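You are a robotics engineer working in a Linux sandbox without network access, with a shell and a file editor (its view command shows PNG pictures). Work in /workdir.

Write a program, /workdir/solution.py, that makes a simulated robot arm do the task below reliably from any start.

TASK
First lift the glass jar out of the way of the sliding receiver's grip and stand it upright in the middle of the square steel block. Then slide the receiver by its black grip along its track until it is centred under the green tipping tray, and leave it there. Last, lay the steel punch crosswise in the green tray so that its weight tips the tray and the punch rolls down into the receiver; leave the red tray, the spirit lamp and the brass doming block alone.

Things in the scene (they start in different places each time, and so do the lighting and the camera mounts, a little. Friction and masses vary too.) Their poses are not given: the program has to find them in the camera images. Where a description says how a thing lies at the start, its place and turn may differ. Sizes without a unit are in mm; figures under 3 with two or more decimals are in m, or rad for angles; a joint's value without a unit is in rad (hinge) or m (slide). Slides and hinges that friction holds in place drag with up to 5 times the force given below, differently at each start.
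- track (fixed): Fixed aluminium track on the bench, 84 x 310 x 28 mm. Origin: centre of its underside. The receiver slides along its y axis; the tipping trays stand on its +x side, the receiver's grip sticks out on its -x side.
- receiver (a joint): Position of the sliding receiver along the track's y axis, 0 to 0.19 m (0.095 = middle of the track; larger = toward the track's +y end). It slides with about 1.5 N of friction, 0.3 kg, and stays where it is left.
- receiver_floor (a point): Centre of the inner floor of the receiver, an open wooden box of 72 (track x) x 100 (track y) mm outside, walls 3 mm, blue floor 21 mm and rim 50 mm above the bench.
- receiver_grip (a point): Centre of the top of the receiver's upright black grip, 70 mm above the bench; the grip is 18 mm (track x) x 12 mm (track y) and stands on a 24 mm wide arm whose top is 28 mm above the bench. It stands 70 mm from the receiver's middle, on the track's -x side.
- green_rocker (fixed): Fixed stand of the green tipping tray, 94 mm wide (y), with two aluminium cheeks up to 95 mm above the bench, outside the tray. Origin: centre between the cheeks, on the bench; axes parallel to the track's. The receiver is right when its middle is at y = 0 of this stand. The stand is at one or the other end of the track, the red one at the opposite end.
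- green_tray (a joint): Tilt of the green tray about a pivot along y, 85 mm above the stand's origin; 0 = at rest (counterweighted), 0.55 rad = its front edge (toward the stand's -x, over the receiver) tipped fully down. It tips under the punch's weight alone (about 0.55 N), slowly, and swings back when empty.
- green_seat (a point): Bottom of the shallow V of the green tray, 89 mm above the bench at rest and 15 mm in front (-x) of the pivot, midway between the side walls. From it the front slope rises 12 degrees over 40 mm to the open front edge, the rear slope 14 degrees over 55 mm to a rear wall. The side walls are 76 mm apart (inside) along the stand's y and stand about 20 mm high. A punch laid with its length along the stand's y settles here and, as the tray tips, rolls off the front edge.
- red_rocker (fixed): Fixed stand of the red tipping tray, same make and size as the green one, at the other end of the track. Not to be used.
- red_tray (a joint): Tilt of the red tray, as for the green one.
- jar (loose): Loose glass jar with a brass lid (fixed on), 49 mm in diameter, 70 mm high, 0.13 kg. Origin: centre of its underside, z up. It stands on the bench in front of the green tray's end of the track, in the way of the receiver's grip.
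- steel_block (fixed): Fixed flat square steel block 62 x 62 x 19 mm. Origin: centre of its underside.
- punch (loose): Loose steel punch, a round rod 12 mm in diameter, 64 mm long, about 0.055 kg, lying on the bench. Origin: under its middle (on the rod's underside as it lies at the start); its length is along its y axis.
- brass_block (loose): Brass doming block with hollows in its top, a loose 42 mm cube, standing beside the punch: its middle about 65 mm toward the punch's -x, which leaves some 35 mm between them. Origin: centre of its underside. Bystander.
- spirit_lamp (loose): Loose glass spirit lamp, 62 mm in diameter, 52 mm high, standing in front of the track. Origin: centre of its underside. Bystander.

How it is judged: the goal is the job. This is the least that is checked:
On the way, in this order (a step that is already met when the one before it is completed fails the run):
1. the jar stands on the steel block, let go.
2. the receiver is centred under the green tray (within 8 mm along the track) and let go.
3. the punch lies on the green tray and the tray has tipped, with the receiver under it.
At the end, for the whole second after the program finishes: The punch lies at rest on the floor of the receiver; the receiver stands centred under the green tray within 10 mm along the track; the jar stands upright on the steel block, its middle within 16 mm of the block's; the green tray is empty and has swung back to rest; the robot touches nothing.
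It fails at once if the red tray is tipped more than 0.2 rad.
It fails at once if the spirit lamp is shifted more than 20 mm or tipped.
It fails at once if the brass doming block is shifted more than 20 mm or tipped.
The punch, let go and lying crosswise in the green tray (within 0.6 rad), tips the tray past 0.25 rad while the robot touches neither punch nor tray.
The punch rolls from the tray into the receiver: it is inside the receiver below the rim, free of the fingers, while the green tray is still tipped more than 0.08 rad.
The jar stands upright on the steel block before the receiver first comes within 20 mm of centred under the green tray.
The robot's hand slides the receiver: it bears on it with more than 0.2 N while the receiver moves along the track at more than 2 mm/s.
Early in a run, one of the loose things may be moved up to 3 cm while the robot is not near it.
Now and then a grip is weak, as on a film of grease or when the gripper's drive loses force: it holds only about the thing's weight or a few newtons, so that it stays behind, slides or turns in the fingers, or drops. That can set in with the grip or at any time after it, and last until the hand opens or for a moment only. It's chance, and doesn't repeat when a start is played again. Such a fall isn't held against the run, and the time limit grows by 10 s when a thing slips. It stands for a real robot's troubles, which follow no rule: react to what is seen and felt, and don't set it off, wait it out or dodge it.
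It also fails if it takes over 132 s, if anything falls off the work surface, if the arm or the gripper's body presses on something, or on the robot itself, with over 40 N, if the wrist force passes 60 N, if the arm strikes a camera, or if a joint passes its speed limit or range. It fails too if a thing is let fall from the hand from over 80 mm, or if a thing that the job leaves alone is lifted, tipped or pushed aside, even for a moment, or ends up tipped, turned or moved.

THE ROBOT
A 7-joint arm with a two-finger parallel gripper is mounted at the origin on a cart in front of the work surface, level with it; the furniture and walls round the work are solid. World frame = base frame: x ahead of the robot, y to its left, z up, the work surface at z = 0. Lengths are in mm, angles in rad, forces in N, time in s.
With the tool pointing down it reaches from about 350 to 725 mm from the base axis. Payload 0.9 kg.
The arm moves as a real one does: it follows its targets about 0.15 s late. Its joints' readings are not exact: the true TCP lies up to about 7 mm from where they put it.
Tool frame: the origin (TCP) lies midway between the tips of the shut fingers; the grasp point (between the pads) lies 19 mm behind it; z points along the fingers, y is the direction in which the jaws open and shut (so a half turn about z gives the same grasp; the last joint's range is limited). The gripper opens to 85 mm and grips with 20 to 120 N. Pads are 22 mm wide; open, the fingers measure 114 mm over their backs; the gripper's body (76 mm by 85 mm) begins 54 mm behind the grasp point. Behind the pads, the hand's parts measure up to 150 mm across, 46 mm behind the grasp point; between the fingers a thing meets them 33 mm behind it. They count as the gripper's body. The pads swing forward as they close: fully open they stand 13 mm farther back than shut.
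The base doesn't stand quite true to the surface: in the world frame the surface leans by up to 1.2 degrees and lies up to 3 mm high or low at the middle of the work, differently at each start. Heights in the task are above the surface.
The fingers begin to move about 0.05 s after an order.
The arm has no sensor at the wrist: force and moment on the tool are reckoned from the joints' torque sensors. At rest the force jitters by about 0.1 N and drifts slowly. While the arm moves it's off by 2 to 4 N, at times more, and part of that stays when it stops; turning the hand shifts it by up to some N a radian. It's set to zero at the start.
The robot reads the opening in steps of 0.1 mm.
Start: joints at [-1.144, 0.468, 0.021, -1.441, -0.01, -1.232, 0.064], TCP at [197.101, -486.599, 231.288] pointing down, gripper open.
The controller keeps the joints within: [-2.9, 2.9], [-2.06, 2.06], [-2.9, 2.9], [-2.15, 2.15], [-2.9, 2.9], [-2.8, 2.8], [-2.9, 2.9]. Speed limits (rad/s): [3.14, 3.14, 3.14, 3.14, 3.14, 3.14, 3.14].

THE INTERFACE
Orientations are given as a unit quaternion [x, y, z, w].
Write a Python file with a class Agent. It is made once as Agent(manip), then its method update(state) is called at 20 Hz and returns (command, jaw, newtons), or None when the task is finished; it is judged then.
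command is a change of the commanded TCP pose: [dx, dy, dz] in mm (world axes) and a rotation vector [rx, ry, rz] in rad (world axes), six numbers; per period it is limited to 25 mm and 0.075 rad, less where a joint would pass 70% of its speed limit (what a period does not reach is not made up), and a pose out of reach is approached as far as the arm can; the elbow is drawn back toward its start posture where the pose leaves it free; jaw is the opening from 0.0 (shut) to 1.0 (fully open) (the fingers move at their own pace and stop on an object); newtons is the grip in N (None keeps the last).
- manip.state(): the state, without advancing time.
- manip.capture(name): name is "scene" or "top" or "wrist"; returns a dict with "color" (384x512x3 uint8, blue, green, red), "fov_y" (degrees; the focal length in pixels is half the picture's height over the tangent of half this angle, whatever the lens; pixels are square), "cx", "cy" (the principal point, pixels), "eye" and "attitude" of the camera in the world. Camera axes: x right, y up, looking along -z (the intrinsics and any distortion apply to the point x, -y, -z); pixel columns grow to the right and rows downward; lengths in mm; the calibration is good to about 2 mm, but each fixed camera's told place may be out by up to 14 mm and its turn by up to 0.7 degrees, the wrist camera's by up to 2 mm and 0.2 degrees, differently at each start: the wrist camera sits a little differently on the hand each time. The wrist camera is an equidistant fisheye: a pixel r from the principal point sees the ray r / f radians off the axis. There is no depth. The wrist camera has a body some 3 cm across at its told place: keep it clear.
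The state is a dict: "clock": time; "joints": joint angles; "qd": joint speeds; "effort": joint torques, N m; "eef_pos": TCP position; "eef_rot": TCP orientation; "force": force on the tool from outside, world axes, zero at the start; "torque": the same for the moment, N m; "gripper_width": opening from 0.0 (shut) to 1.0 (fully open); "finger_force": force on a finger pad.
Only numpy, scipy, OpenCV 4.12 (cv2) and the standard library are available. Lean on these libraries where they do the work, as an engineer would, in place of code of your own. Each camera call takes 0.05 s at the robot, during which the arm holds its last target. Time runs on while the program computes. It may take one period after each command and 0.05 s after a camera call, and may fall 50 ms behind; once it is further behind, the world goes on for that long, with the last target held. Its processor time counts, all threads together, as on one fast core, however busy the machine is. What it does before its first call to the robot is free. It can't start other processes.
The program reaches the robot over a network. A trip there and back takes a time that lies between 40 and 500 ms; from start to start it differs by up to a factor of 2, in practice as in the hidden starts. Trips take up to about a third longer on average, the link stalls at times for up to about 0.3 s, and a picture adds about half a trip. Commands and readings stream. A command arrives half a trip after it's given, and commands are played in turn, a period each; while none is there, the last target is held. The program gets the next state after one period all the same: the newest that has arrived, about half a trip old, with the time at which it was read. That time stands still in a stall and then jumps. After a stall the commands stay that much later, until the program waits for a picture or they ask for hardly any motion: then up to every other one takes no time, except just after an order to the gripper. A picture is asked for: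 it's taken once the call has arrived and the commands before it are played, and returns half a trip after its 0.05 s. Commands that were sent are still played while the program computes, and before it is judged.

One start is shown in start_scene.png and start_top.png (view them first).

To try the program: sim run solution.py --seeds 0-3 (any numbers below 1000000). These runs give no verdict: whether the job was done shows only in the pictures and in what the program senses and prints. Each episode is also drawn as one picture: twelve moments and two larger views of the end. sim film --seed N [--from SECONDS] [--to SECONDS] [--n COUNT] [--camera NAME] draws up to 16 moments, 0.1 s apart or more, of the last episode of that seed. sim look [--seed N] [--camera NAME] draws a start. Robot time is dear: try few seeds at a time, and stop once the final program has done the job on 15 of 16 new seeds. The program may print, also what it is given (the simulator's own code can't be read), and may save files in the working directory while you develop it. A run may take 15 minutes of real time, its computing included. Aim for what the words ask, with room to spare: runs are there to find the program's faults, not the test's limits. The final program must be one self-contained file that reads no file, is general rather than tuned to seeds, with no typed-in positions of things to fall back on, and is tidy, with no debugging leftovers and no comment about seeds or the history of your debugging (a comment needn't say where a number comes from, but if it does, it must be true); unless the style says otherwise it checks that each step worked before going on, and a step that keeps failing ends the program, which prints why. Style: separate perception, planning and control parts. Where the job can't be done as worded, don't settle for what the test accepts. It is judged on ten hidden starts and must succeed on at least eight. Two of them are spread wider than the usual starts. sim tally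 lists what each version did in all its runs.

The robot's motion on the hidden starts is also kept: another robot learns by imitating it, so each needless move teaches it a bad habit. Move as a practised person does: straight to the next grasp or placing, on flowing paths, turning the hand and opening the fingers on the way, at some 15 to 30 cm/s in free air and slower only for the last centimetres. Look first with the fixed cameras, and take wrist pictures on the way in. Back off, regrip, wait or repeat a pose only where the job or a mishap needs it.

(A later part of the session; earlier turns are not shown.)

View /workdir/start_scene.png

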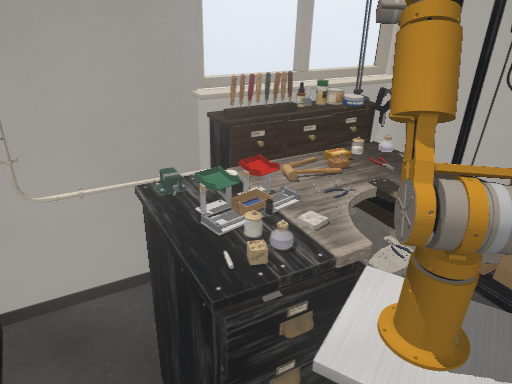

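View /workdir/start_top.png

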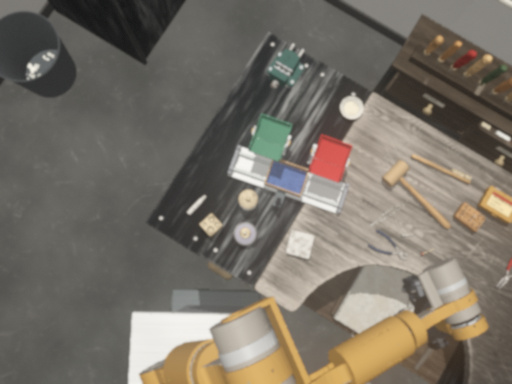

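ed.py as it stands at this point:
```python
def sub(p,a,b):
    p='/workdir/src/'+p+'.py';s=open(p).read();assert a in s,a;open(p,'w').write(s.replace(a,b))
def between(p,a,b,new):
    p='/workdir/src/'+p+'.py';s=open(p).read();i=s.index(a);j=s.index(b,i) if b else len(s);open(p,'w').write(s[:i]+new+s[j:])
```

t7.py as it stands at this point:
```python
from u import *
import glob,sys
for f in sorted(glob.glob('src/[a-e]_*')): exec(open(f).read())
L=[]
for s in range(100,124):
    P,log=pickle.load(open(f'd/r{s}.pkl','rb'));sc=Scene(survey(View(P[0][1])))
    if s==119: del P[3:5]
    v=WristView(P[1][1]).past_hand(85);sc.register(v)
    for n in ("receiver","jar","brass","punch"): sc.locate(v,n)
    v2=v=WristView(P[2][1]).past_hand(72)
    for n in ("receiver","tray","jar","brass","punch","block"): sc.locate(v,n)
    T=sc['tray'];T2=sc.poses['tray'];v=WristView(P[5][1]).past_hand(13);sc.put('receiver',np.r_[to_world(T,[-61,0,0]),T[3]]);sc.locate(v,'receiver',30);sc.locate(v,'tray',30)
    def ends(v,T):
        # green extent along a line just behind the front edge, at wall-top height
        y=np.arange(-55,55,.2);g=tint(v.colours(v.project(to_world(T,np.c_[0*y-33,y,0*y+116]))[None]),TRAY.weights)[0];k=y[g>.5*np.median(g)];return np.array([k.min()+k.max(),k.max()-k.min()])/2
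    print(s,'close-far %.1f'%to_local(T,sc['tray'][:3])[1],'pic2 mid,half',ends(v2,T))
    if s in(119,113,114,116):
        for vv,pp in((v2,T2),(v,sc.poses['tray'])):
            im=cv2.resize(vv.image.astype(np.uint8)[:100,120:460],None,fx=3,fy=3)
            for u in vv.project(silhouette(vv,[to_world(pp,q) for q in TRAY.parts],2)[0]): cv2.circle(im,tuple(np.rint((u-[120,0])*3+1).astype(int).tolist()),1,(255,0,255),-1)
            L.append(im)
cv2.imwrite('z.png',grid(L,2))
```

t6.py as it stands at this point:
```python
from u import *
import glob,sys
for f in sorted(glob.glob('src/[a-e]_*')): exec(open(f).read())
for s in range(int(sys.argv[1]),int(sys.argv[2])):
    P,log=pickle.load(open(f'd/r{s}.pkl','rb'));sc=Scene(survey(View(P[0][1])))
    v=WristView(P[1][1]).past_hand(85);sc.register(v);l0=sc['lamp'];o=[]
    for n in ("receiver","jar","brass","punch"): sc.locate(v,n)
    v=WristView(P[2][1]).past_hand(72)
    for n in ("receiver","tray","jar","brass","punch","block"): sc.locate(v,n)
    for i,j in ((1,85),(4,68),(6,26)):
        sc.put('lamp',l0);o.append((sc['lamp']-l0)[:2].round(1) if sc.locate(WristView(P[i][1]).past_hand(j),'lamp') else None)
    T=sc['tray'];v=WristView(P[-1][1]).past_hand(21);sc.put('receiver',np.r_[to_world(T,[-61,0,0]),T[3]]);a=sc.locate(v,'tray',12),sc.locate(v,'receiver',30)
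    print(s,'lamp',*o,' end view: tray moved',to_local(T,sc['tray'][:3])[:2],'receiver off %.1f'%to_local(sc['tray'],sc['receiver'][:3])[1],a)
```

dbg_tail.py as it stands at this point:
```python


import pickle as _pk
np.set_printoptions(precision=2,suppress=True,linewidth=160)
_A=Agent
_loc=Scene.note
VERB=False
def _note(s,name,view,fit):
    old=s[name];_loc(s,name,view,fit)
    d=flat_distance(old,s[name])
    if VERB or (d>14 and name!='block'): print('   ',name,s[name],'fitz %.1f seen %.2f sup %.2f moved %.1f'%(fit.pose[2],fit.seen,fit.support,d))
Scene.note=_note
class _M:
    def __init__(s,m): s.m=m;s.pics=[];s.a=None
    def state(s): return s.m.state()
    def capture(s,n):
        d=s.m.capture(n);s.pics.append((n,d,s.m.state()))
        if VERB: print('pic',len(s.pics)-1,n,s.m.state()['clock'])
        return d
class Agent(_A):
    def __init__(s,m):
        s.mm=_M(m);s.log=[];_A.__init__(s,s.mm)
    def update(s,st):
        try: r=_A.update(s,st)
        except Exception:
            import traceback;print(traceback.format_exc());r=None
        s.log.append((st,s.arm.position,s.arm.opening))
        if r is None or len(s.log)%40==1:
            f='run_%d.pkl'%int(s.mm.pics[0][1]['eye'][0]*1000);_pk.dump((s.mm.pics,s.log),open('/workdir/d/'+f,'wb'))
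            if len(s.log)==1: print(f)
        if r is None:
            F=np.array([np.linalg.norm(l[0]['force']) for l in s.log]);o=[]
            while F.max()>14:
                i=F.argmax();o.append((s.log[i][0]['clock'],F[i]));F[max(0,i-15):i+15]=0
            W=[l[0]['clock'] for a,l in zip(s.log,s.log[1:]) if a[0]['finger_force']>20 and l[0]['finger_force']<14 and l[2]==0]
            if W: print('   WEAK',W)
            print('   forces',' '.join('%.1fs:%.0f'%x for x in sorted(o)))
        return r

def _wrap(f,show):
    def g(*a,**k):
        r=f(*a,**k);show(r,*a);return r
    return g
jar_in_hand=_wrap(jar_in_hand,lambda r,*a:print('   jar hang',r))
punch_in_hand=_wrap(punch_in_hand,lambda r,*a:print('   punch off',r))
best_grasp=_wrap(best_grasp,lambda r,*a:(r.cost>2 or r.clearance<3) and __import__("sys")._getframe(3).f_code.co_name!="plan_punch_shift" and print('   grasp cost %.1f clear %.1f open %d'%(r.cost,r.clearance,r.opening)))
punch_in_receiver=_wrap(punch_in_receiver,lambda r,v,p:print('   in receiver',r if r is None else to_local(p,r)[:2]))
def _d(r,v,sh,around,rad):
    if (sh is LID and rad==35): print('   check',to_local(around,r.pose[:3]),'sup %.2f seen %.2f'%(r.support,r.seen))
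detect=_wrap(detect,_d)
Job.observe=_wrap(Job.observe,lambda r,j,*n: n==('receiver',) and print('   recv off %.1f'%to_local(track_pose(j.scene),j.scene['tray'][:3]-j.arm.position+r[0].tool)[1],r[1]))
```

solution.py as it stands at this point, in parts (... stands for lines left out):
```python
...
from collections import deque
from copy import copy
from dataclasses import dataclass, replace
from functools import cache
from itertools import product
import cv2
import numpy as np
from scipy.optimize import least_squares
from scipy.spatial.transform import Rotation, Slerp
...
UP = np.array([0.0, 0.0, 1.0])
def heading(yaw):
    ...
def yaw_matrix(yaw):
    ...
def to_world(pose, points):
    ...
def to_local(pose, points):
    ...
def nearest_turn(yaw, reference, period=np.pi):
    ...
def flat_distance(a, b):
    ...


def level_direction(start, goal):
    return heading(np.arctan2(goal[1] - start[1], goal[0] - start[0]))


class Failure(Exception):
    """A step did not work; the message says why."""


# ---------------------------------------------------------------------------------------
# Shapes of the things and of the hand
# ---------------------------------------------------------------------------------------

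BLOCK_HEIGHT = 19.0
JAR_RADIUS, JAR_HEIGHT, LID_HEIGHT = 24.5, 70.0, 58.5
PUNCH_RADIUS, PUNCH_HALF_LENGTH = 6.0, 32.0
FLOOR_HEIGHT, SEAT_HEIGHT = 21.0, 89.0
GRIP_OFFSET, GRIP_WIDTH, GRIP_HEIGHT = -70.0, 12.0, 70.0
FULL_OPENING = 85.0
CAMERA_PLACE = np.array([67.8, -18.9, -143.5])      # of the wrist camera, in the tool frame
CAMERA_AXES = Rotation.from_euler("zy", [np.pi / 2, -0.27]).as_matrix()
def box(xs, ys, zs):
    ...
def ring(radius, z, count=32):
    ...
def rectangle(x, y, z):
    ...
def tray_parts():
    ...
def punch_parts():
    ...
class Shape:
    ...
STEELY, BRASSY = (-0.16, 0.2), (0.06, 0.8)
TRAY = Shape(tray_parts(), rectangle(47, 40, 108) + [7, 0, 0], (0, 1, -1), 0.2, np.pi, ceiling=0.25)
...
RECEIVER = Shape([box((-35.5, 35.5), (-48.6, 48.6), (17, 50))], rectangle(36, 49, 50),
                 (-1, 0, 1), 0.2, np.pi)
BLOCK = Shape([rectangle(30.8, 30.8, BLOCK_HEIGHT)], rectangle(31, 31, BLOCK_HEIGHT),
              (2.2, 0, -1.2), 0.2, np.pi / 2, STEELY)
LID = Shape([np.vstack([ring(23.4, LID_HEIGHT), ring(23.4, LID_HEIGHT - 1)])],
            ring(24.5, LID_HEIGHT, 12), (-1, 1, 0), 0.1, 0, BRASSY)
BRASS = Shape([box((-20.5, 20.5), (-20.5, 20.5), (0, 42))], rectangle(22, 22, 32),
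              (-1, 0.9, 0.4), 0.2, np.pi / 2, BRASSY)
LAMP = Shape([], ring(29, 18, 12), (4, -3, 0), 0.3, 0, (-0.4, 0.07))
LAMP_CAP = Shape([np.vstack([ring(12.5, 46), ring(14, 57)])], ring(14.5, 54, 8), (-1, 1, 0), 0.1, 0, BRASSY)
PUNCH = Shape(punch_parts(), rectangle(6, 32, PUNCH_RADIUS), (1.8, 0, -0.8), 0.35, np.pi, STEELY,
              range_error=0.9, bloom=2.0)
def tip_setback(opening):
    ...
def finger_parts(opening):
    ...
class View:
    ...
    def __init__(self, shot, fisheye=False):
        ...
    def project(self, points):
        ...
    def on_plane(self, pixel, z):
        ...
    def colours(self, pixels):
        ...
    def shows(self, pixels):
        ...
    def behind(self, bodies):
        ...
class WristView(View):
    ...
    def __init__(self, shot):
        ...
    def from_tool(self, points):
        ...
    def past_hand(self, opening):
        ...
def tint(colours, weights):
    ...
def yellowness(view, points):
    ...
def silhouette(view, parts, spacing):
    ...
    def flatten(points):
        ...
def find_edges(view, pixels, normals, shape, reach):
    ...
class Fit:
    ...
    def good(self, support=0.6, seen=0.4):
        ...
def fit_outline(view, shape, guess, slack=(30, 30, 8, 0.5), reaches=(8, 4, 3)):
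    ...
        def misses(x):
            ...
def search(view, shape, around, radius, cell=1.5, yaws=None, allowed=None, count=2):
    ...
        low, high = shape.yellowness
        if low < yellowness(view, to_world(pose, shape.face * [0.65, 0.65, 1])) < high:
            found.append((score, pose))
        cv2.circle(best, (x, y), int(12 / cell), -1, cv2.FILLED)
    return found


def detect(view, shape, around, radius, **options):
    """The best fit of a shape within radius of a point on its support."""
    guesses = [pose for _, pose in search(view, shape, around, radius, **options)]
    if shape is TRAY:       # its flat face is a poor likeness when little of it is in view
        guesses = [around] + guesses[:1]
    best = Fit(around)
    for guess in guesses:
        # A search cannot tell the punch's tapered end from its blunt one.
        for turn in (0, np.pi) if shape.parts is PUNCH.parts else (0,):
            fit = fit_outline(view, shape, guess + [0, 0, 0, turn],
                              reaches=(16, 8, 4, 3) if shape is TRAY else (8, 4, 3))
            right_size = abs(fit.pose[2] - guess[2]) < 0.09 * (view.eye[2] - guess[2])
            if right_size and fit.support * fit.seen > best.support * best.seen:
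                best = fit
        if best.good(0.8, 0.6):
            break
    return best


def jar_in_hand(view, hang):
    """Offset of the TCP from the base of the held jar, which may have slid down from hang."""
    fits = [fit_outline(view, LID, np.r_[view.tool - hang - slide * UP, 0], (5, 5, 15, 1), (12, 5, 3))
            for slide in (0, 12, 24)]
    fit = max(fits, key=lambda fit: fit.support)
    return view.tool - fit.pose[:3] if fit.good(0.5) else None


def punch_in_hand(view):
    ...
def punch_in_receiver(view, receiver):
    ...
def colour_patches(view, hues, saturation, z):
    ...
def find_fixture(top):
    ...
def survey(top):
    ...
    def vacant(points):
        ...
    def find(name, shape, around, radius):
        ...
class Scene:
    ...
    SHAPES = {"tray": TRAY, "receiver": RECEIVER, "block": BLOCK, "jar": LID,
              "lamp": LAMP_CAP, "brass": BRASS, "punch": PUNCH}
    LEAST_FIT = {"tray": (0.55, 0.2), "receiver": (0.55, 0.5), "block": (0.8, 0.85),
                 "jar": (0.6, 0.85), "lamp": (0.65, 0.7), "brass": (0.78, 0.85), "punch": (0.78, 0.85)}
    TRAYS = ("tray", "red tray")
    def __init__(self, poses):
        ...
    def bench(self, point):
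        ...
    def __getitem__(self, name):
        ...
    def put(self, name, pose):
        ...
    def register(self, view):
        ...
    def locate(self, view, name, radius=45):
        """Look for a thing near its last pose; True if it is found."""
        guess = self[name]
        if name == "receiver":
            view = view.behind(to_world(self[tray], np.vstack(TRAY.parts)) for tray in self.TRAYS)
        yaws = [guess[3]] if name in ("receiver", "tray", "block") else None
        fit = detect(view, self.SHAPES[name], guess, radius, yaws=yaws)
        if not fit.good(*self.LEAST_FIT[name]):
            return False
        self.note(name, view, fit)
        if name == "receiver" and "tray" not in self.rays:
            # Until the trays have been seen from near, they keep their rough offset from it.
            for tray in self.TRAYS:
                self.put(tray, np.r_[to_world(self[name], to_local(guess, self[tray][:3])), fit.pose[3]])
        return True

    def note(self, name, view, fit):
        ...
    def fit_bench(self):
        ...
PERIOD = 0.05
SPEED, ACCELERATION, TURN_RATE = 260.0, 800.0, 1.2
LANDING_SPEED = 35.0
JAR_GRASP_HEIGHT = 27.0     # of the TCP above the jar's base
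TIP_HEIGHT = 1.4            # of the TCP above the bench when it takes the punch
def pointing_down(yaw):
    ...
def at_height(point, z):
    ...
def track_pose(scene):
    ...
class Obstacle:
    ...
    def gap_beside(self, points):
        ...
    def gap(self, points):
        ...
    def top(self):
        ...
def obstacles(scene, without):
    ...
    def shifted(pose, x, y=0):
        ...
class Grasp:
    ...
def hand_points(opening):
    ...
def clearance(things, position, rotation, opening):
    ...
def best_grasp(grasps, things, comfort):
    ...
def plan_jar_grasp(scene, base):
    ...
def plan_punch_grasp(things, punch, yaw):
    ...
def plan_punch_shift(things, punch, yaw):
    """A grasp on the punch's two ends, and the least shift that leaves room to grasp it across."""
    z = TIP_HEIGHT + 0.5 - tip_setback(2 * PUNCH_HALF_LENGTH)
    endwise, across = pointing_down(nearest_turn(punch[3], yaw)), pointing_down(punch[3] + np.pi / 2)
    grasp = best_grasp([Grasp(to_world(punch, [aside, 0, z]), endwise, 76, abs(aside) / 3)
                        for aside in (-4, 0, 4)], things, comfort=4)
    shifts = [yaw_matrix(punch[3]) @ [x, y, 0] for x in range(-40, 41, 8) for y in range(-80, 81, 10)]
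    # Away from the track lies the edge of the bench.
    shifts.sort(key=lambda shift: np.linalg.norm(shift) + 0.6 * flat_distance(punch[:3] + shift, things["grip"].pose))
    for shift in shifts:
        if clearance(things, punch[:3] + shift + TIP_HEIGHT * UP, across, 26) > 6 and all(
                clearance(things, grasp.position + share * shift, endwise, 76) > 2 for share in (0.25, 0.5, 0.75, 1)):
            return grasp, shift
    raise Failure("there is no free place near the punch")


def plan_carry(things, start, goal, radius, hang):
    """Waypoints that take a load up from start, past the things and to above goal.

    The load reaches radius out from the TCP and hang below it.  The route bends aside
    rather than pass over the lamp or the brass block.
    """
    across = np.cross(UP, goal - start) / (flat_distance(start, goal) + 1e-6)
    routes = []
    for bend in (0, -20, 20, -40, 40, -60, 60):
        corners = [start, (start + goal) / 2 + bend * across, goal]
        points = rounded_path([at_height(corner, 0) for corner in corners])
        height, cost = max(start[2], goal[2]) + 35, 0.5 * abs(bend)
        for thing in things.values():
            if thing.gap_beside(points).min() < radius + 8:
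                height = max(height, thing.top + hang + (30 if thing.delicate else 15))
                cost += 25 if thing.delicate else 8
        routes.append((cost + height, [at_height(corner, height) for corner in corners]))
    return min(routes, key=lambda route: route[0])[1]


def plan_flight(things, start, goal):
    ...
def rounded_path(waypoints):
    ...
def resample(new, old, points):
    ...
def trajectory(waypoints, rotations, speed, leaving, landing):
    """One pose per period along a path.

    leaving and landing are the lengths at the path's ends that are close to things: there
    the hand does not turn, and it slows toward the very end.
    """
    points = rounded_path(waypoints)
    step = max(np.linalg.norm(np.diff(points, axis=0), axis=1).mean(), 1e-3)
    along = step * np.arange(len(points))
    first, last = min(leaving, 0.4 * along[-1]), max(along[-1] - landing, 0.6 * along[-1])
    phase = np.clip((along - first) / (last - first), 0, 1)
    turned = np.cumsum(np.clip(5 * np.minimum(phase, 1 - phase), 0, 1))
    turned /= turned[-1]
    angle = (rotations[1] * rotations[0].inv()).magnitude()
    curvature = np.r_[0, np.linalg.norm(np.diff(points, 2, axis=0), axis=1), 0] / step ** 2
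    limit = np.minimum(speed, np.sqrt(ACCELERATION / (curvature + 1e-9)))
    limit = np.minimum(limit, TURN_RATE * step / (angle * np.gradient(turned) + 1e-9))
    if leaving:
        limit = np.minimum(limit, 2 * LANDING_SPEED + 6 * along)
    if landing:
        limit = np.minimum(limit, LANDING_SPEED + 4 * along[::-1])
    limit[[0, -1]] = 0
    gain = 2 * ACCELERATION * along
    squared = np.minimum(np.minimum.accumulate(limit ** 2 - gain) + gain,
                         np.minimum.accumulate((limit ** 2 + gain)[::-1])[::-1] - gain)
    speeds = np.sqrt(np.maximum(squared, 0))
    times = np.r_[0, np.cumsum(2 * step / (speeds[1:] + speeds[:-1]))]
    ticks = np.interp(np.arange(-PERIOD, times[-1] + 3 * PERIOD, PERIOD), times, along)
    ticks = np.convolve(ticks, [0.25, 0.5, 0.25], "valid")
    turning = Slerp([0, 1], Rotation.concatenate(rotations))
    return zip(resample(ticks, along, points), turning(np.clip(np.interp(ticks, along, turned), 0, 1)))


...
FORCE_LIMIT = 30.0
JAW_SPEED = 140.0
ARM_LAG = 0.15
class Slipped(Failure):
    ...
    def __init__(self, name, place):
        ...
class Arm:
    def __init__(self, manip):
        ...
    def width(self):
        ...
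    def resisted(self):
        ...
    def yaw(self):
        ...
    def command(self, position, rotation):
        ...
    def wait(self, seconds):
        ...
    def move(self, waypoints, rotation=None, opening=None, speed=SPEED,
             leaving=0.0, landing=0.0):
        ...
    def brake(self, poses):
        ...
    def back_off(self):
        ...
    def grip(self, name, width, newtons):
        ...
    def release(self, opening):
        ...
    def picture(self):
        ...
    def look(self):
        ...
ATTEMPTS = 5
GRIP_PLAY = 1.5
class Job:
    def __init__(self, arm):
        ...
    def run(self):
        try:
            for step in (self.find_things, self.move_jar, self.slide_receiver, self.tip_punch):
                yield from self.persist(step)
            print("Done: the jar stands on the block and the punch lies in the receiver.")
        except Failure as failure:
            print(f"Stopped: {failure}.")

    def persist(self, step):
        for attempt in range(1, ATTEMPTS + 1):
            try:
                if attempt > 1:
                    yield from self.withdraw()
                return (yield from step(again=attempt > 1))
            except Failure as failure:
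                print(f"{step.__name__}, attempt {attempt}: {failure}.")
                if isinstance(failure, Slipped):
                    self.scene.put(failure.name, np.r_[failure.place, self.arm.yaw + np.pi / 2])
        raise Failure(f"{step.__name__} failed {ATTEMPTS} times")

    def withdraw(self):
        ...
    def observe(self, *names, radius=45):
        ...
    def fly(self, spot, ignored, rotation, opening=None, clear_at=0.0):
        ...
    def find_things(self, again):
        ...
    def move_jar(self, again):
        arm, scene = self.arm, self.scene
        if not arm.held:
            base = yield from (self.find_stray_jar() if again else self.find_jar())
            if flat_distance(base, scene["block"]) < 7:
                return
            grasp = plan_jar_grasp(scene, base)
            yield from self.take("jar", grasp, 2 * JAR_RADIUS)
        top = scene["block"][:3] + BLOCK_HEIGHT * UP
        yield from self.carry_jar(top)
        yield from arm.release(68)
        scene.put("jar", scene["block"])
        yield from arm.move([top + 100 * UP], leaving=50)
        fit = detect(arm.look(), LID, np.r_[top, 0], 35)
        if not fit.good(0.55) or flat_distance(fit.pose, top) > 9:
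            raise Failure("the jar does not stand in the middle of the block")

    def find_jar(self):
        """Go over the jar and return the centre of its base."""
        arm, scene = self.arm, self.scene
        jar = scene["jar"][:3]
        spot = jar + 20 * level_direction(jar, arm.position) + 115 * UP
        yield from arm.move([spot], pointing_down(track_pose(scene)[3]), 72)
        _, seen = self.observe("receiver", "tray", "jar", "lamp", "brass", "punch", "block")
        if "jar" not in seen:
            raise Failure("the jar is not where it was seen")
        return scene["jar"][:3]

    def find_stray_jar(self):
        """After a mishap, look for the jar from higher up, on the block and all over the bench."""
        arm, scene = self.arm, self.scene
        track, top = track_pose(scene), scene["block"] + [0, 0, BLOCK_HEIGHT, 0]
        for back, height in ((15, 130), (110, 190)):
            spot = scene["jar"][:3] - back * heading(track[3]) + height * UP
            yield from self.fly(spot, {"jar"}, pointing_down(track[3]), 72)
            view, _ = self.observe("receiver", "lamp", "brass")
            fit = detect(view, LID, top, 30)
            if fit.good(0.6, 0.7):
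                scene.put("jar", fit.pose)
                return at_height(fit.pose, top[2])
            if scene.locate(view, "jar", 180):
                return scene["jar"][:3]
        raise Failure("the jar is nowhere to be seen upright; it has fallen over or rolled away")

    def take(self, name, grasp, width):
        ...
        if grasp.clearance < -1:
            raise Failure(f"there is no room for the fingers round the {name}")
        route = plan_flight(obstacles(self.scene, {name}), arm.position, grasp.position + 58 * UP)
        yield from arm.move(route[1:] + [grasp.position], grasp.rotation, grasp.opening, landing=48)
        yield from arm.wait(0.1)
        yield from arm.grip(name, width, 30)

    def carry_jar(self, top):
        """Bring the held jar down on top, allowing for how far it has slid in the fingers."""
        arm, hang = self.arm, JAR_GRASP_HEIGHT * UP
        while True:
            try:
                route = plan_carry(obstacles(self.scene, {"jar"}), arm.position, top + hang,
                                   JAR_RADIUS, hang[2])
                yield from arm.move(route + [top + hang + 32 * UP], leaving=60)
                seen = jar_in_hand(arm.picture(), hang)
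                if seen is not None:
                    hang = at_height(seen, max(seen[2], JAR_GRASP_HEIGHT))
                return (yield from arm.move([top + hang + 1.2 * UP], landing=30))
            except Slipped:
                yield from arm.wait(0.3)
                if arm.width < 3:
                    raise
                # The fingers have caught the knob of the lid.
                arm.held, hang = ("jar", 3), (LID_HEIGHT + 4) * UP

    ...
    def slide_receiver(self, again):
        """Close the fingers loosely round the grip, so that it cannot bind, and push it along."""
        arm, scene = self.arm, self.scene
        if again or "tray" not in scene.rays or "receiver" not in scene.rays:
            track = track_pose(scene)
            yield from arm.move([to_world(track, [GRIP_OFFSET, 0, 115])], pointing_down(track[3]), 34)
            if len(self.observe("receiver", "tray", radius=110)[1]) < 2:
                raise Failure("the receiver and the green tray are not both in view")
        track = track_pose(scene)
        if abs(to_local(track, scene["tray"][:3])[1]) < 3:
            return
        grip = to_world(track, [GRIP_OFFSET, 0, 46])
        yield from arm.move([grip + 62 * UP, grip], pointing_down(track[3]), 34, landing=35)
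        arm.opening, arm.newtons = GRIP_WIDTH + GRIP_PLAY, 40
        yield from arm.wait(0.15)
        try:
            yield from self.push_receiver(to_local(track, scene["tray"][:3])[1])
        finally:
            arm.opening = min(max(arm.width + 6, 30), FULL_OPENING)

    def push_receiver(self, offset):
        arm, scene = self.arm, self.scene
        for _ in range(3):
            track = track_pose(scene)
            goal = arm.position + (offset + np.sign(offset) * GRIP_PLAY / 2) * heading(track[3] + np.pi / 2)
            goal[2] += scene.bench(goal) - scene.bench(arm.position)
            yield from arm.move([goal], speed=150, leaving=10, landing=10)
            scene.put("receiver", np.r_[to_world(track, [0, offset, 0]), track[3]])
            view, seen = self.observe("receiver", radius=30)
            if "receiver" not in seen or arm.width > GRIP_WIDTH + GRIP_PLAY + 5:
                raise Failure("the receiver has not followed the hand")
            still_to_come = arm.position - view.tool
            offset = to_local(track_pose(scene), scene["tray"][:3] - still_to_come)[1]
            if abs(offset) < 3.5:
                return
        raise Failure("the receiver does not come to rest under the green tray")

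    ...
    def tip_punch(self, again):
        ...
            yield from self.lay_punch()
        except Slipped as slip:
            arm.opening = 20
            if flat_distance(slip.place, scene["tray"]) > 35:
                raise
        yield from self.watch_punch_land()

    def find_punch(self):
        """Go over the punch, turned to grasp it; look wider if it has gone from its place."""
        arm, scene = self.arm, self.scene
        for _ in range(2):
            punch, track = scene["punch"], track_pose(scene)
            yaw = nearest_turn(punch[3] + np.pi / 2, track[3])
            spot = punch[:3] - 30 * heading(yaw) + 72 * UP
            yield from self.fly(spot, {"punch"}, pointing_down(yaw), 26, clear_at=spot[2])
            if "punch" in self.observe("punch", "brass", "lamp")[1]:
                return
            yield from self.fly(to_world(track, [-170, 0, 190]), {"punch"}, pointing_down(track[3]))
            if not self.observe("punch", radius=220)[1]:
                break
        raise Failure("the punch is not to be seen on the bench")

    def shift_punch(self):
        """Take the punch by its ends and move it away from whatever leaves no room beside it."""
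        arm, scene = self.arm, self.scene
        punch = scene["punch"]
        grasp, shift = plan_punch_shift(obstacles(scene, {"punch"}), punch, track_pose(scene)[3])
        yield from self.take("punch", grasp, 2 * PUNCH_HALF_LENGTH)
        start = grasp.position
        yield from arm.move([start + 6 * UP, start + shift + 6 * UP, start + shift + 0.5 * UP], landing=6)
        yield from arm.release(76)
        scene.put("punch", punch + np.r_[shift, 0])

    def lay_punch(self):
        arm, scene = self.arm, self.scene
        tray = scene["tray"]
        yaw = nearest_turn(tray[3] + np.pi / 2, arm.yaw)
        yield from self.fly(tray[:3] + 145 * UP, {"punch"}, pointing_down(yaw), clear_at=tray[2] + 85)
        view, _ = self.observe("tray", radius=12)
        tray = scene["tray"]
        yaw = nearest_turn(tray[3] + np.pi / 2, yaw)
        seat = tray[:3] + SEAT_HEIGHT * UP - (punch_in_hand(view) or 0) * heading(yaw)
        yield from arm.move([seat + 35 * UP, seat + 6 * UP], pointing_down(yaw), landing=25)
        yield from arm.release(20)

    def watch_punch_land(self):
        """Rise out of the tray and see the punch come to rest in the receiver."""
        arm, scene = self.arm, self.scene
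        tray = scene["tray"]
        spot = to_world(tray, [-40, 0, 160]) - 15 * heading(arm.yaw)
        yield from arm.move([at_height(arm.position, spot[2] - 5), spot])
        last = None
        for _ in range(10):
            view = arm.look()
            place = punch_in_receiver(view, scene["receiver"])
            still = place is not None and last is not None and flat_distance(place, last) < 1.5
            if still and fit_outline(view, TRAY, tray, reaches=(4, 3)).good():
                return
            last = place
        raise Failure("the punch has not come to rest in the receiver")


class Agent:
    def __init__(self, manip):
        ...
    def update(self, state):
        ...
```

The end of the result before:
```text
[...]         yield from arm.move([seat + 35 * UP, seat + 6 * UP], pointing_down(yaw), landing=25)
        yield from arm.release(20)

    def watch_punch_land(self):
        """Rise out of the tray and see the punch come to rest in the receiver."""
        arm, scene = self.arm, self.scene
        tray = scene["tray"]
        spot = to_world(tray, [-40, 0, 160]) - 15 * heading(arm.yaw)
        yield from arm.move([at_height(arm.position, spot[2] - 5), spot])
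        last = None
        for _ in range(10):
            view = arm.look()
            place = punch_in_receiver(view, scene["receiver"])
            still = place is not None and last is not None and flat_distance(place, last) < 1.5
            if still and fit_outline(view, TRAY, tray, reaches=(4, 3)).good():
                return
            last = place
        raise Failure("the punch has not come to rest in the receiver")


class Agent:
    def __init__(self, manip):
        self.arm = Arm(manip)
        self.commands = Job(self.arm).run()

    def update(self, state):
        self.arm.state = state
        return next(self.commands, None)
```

```bash
cd /workdir; python3 - <<'E'
from ed import *
sub('d_scene',"    if shape is TRAY:       # its flat face is a poor likeness when little of it is in view\n        guesses = [around] + guesses[:1]\n","")
sub('d_scene',''', turn],
                              reaches=(16, 8, 4, 3) if shape is TRAY else (8, 4, 3))''',", turn])")
sub('d_scene',"shape.parts is PUNCH.parts","shape is PUNCH")
sub('d_scene','''radius, **options):
    """The best fit of a shape within radius of a point on its support."""
    guesses = [pose for _, pose in search(view, shape, around, radius, **options)]
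    best = Fit(around)
    for guess in guesses:''','''radius, yaws=None):
    """The best fit of a shape within radius of a point on its support."""
    best = Fit(around)
    for _, guess in search(view, shape, around, radius, yaws=yaws):''')
sub('d_scene',"def jar_in_hand",'''def detect_tray(view, guess):
    """Fit the green tray, of which only the front may be in view.

    Two scans, to its front edge and then from wall to wall, first correct the guess.
    """
    def scan(pose, start, end):
        points = np.linspace(start, end, 200)
        pixels = view.project(to_world(pose, points))
        shown = view.shows(pixels)
        return points[shown & (tint(view.colours(pixels[None]), TRAY.weights)[0] > TRAY.contrast)]

    front = TRAY.face[:, 0].min()
    green = scan(guess, [front - 40, 0, 97], [front + 35, 0, 97])
    if len(green):
        guess = np.r_[to_world(guess, [green[0, 0] - front, 0, 0]), guess[3]]
        green = scan(guess, [front + 7, -70, 115], [front + 7, 70, 115])
        if len(green) and 76 < green[-1, 1] - green[0, 1] < 86:
            guess = np.r_[to_world(guess, [0, (green[0, 1] + green[-1, 1]) / 2, 0]), guess[3]]
    return fit_outline(view, TRAY, guess, reaches=(10, 5, 3))


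def jar_in_hand''')
sub('d_scene','''        yaws = [guess[3]] if name in ("receiver", "tray", "block") else None
        fit = detect(view, self.SHAPES[name], guess, radius, yaws=yaws)
''','''        if name == "tray":
            fit = detect_tray(view, guess)
        else:
            yaws = [guess[3]] if name in ("receiver", "block") else None
            fit = detect(view, self.SHAPES[name], guess, radius, yaws)
''')
sub('a_core','''says why."""
''','''says why."""


class DeadEnd(Failure):
    """A failure that trying again cannot mend."""
''')
sub('g_job','''            except Failure as failure:
                print(f"{step''','''            except DeadEnd:
                raise
            except Failure as failure:
                print(f"{step''')
sub('g_job','Failure("the jar is nowhere','DeadEnd("the jar is nowhere')
sub('e_plan','Failure("there is no free','DeadEnd("there is no free')
sub('g_job','self.observe("receiver", radius=30)','self.observe("receiver", "tray", radius=30)')
between('e_plan',"    first, last = min(leaving","    phase =",'''    squeeze = min(1, 0.8 * along[-1] / max(leaving + landing, 1e-9))
    first, last = squeeze * leaving, along[-1] - squeeze * landing
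''')
sub('e_plan','''            if thing.gap_beside(points).min() < radius + 8:''','''            reach = 60 if thing.height > 100 else radius + 8      # tall things meet the hand itself
            if thing.gap_beside(points).min() < reach:''')
sub('g_job',"yield from arm.move([spot], pointing_down(track_pose(scene)[3]), 72)",'yield from self.fly(spot, {"jar"}, pointing_down(track_pose(scene)[3]), 72)')
sub('g_job','''        yield from self.carry_jar(top)
        yield from arm.release(68)''','''        placing = plan_jar_grasp(scene, top)
        yield from self.carry_jar(top, placing.rotation)
        yield from arm.release(placing.opening - 4)''')
sub('g_job',"carry_jar(self, top)","carry_jar(self, top, rotation)")
sub('g_job',"32 * UP], leaving=60)","32 * UP], rotation, leaving=60)")
sub('g_job',"yield from arm.move([to_world(track, [GRIP_OFFSET, 0, 115])], pointing_down(track[3]), 34)",'yield from self.fly(to_world(track, [GRIP_OFFSET, 0, 115]), {"grip"}, pointing_down(track[3]), 34)')
sub('g_job',"        yield from arm.move([grip + 62 * UP, grip],",'''        route = plan_flight(obstacles(scene, {"grip"}), arm.position, grip + 62 * UP)
        yield from arm.move(route + [grip],''')
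between('g_job',"    def find_punch","    def shift_punch",'''    def find_punch(self):
        """Go over the punch; look from higher up if it has gone from its place."""
        if (yield from self.approach_punch()):
            return
        track = track_pose(self.scene)
        for spot in (self.scene["punch"][:3] - 70 * heading(track[3]), to_world(track, [-210, -40, 0])):
            yield from self.fly(spot + 175 * UP, {"punch"}, pointing_down(track[3]))
            _, seen = self.observe("punch", radius=220)
            if seen and (yield from self.approach_punch()):
                return
        raise DeadEnd("the punch is not to be seen on the bench")

    def approach_punch(self):
        """Go to just short of the punch, turned to grasp it; True if it is seen from there."""
        punch = self.scene["punch"]
        yaw = nearest_turn(punch[3] + np.pi / 2, track_pose(self.scene)[3])
        spot = punch[:3] - 30 * heading(yaw) + 72 * UP
        yield from self.fly(spot, {"punch"}, pointing_down(yaw), 26, clear_at=spot[2])
        _, seen = self.observe("punch", "brass", "lamp")
        return "punch" in seen

''')
sub('g_job','''        view, _ = self.observe("tray", radius=12)
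''','''        view, _ = self.observe("tray")
''')
sub('g_job',"fit_outline(view, TRAY, tray, reaches=(4, 3)).good():","fit_outline(view, TRAY, tray).good(0.5):")
sub('g_job','''            if len(self.observe("receiver", "tray", radius=110)[1]) < 2:''','''            _, seen = self.observe("receiver", "tray", radius=110)
            if len(seen) < 2:''')
s=open('dbg_tail.py').read().replace("n==('receiver',)","n==('receiver','tray')")
open('dbg_tail.py','w').write(s)
E
cat >> t6.py <<'E'
    T=sc['tray'];o=[]
    for p in P[-4:]:
        f=fit_outline(WristView(p[1]).past_hand(20),TRAY,T);o.append('%.2f/%.0f/%.0f'%(f.support,to_local(T,f.pose[:3])[0],f.pose[2]-T[2]))
    print('#',*o)
E
python3 t7.py > o2 & python3 t6.py 100 124 | sed 's/.*end view//' | paste - - > o1; wait; paste o2 o1
```

```text
100 close-far 0.1 pic2 mid,half [ 0.4 40. ]	: tray moved [-0.07 -0.01] receiver off 1.9 (False, True)	# 0.66/3/-2 0.45/2/-33 0.61/3/-6 0.61/3/-6
101 close-far -0.0 pic2 mid,half [ 0.5 40.1]	: tray moved [ 0.02 -0.  ] receiver off 0.6 (False, True)	# 0.69/2/-1 0.65/2/-13 0.59/2/-2 0.60/2/-1
102 close-far 0.0 pic2 mid,half [ 0.7 39.7]	: tray moved [-0.03  0.  ] receiver off 2.1 (False, True)	# 0.57/1/-0 0.62/0/-33 0.68/-0/-2 0.73/1/-2
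103 close-far -0.0 pic2 mid,half [ 0.4 40. ]	: tray moved [0.03 0.  ] receiver off -1.5 (False, True)	# 0.65/1/-0 0.61/3/-23 0.68/-0/-3 0.75/1/-1
104 close-far 0.0 pic2 mid,half [ 0.1 39.7]	: tray moved [0.01 0.  ] receiver off 0.8 (False, True)	# 0.00/0/0 0.61/0/-3 0.41/0/-12 0.54/1/-4
105 close-far -0.0 pic2 mid,half [-0.3 39.7]	: tray moved [-0.04 -0.  ] receiver off -1.7 (False, True)	# 0.00/0/0 0.55/1/-16 0.39/0/4 0.62/-2/-3
106 close-far -4.6 pic2 mid,half [-4.5 40.1]	: tray moved [ 0.29 -2.86] receiver off 1.1 (True, True)	# 0.65/1/-2 0.58/1/-11 0.66/1/-2 0.66/1/-2
107 close-far -0.0 pic2 mid,half [ 0.4 39.8]	: tray moved [0.01 0.  ] receiver off -2.8 (False, True)	# 0.64/0/-2 0.31/4/6 0.66/0/-4 0.67/0/-3
108 close-far -0.0 pic2 mid,half [ 0. 40.]	: tray moved [-0.06 -0.01] receiver off -0.5 (False, True)	# 0.59/2/6 0.38/4/0 0.61/-6/5 0.66/3/-2
109 close-far 0.0 pic2 mid,half [ 0.2 40.4]	: tray moved [-0.06  0.  ] receiver off 0.6 (False, True)	# 0.55/-1/3 0.33/3/-8 0.35/-2/-1 0.55/-1/-1
110 close-far 0.0 pic2 mid,half [-0.3 40.3]	: tray moved [ 0.01 -0.  ] receiver off 0.8 (False, True)	# 0.63/1/7 0.51/4/-39 0.64/1/-0 0.77/3/-1
111 close-far 0.0 pic2 mid,half [-0.3 39.7]	: tray moved [-0.44  0.55] receiver off -2.9 (True, True)	# 0.70/1/-2 0.59/1/-17 0.64/-0/-3 0.71/1/-2
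112 close-far 0.0 pic2 mid,half [ 0.  40.2]	: tray moved [0.01 0.  ] receiver off -3.4 (False, True)	# 0.63/-0/-1 0.39/2/-0 0.67/-2/-2 0.78/-1/-1
113 close-far -0.0 pic2 mid,half [ 0.1 40.3]	: tray moved [-0.03 -0.01] receiver off -6.0 (False, True)	# 0.00/0/0 0.54/2/-1 0.53/0/-25 0.69/1/-3
114 close-far -0.0 pic2 mid,half [ 0.1 40.3]	: tray moved [0.04 0.01] receiver off 1.3 (False, True)	# 0.00/0/0 0.65/2/-1 0.66/1/-15 0.64/1/-4
115 close-far 0.0 pic2 mid,half [ 0.2 38.6]	: tray moved [-0.01 -0.  ] receiver off -3.5 (False, True)	# 0.65/3/-16 0.29/5/5 0.64/1/-8 0.62/1/-8
116 close-far 0.0 pic2 mid,half [-0.2 39.8]	: tray moved [-0.01 -0.  ] receiver off -1.4 (False, True)	# 0.59/3/-16 0.25/4/8 0.61/-4/-1 0.72/-1/-3
117 close-far -0.0 pic2 mid,half [-0.2 39.4]	: tray moved [-0.  0.] receiver off -3.7 (False, True)	# 0.56/-0/-1 0.31/5/9 0.67/-2/-4 0.76/-0/-4
118 close-far 0.0 pic2 mid,half [ 0.3 39.5]	: tray moved [-0.01 -0.  ] receiver off -2.9 (False, True)	# 0.56/2/2 0.37/3/-34 0.46/-2/-1 0.63/3/-3
119 close-far -0.0 pic2 mid,half [-0.2 39.6]	: tray moved [ 0.04 -0.  ] receiver off -5.6 (False, True)	# 0.69/3/-4 0.69/1/-18 0.72/2/-3 0.74/3/-3
120 close-far 0.0 pic2 mid,half [ 0.2 39.8]	: tray moved [-0.03 -0.01] receiver off -4.0 (False, True)	# 0.62/6/-16 0.35/3/8 0.64/1/-3 0.63/2/-4
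121 close-far 0.0 pic2 mid,half [ 0.8 39.6]	: tray moved [ 0.01 -0.  ] receiver off -3.9 (False, True)	# 0.00/0/0 0.65/6/-21 0.60/0/-24 0.72/1/-3
122 close-far 0.0 pic2 mid,half [-0.1 39.5]	: tray moved [0.13 0.01] receiver off -2.5 (False, True)	# 0.00/0/0 0.51/4/-5 0.47/4/-14 0.60/3/-5
123 close-far -0.0 pic2 mid,half [-0.2 40. ]	: tray moved [0.02 0.  ] receiver off -1.4 (False, True)	# 0.00/0/0 0.62/2/-0 0.60/1/-19 0.73/2/-3
```

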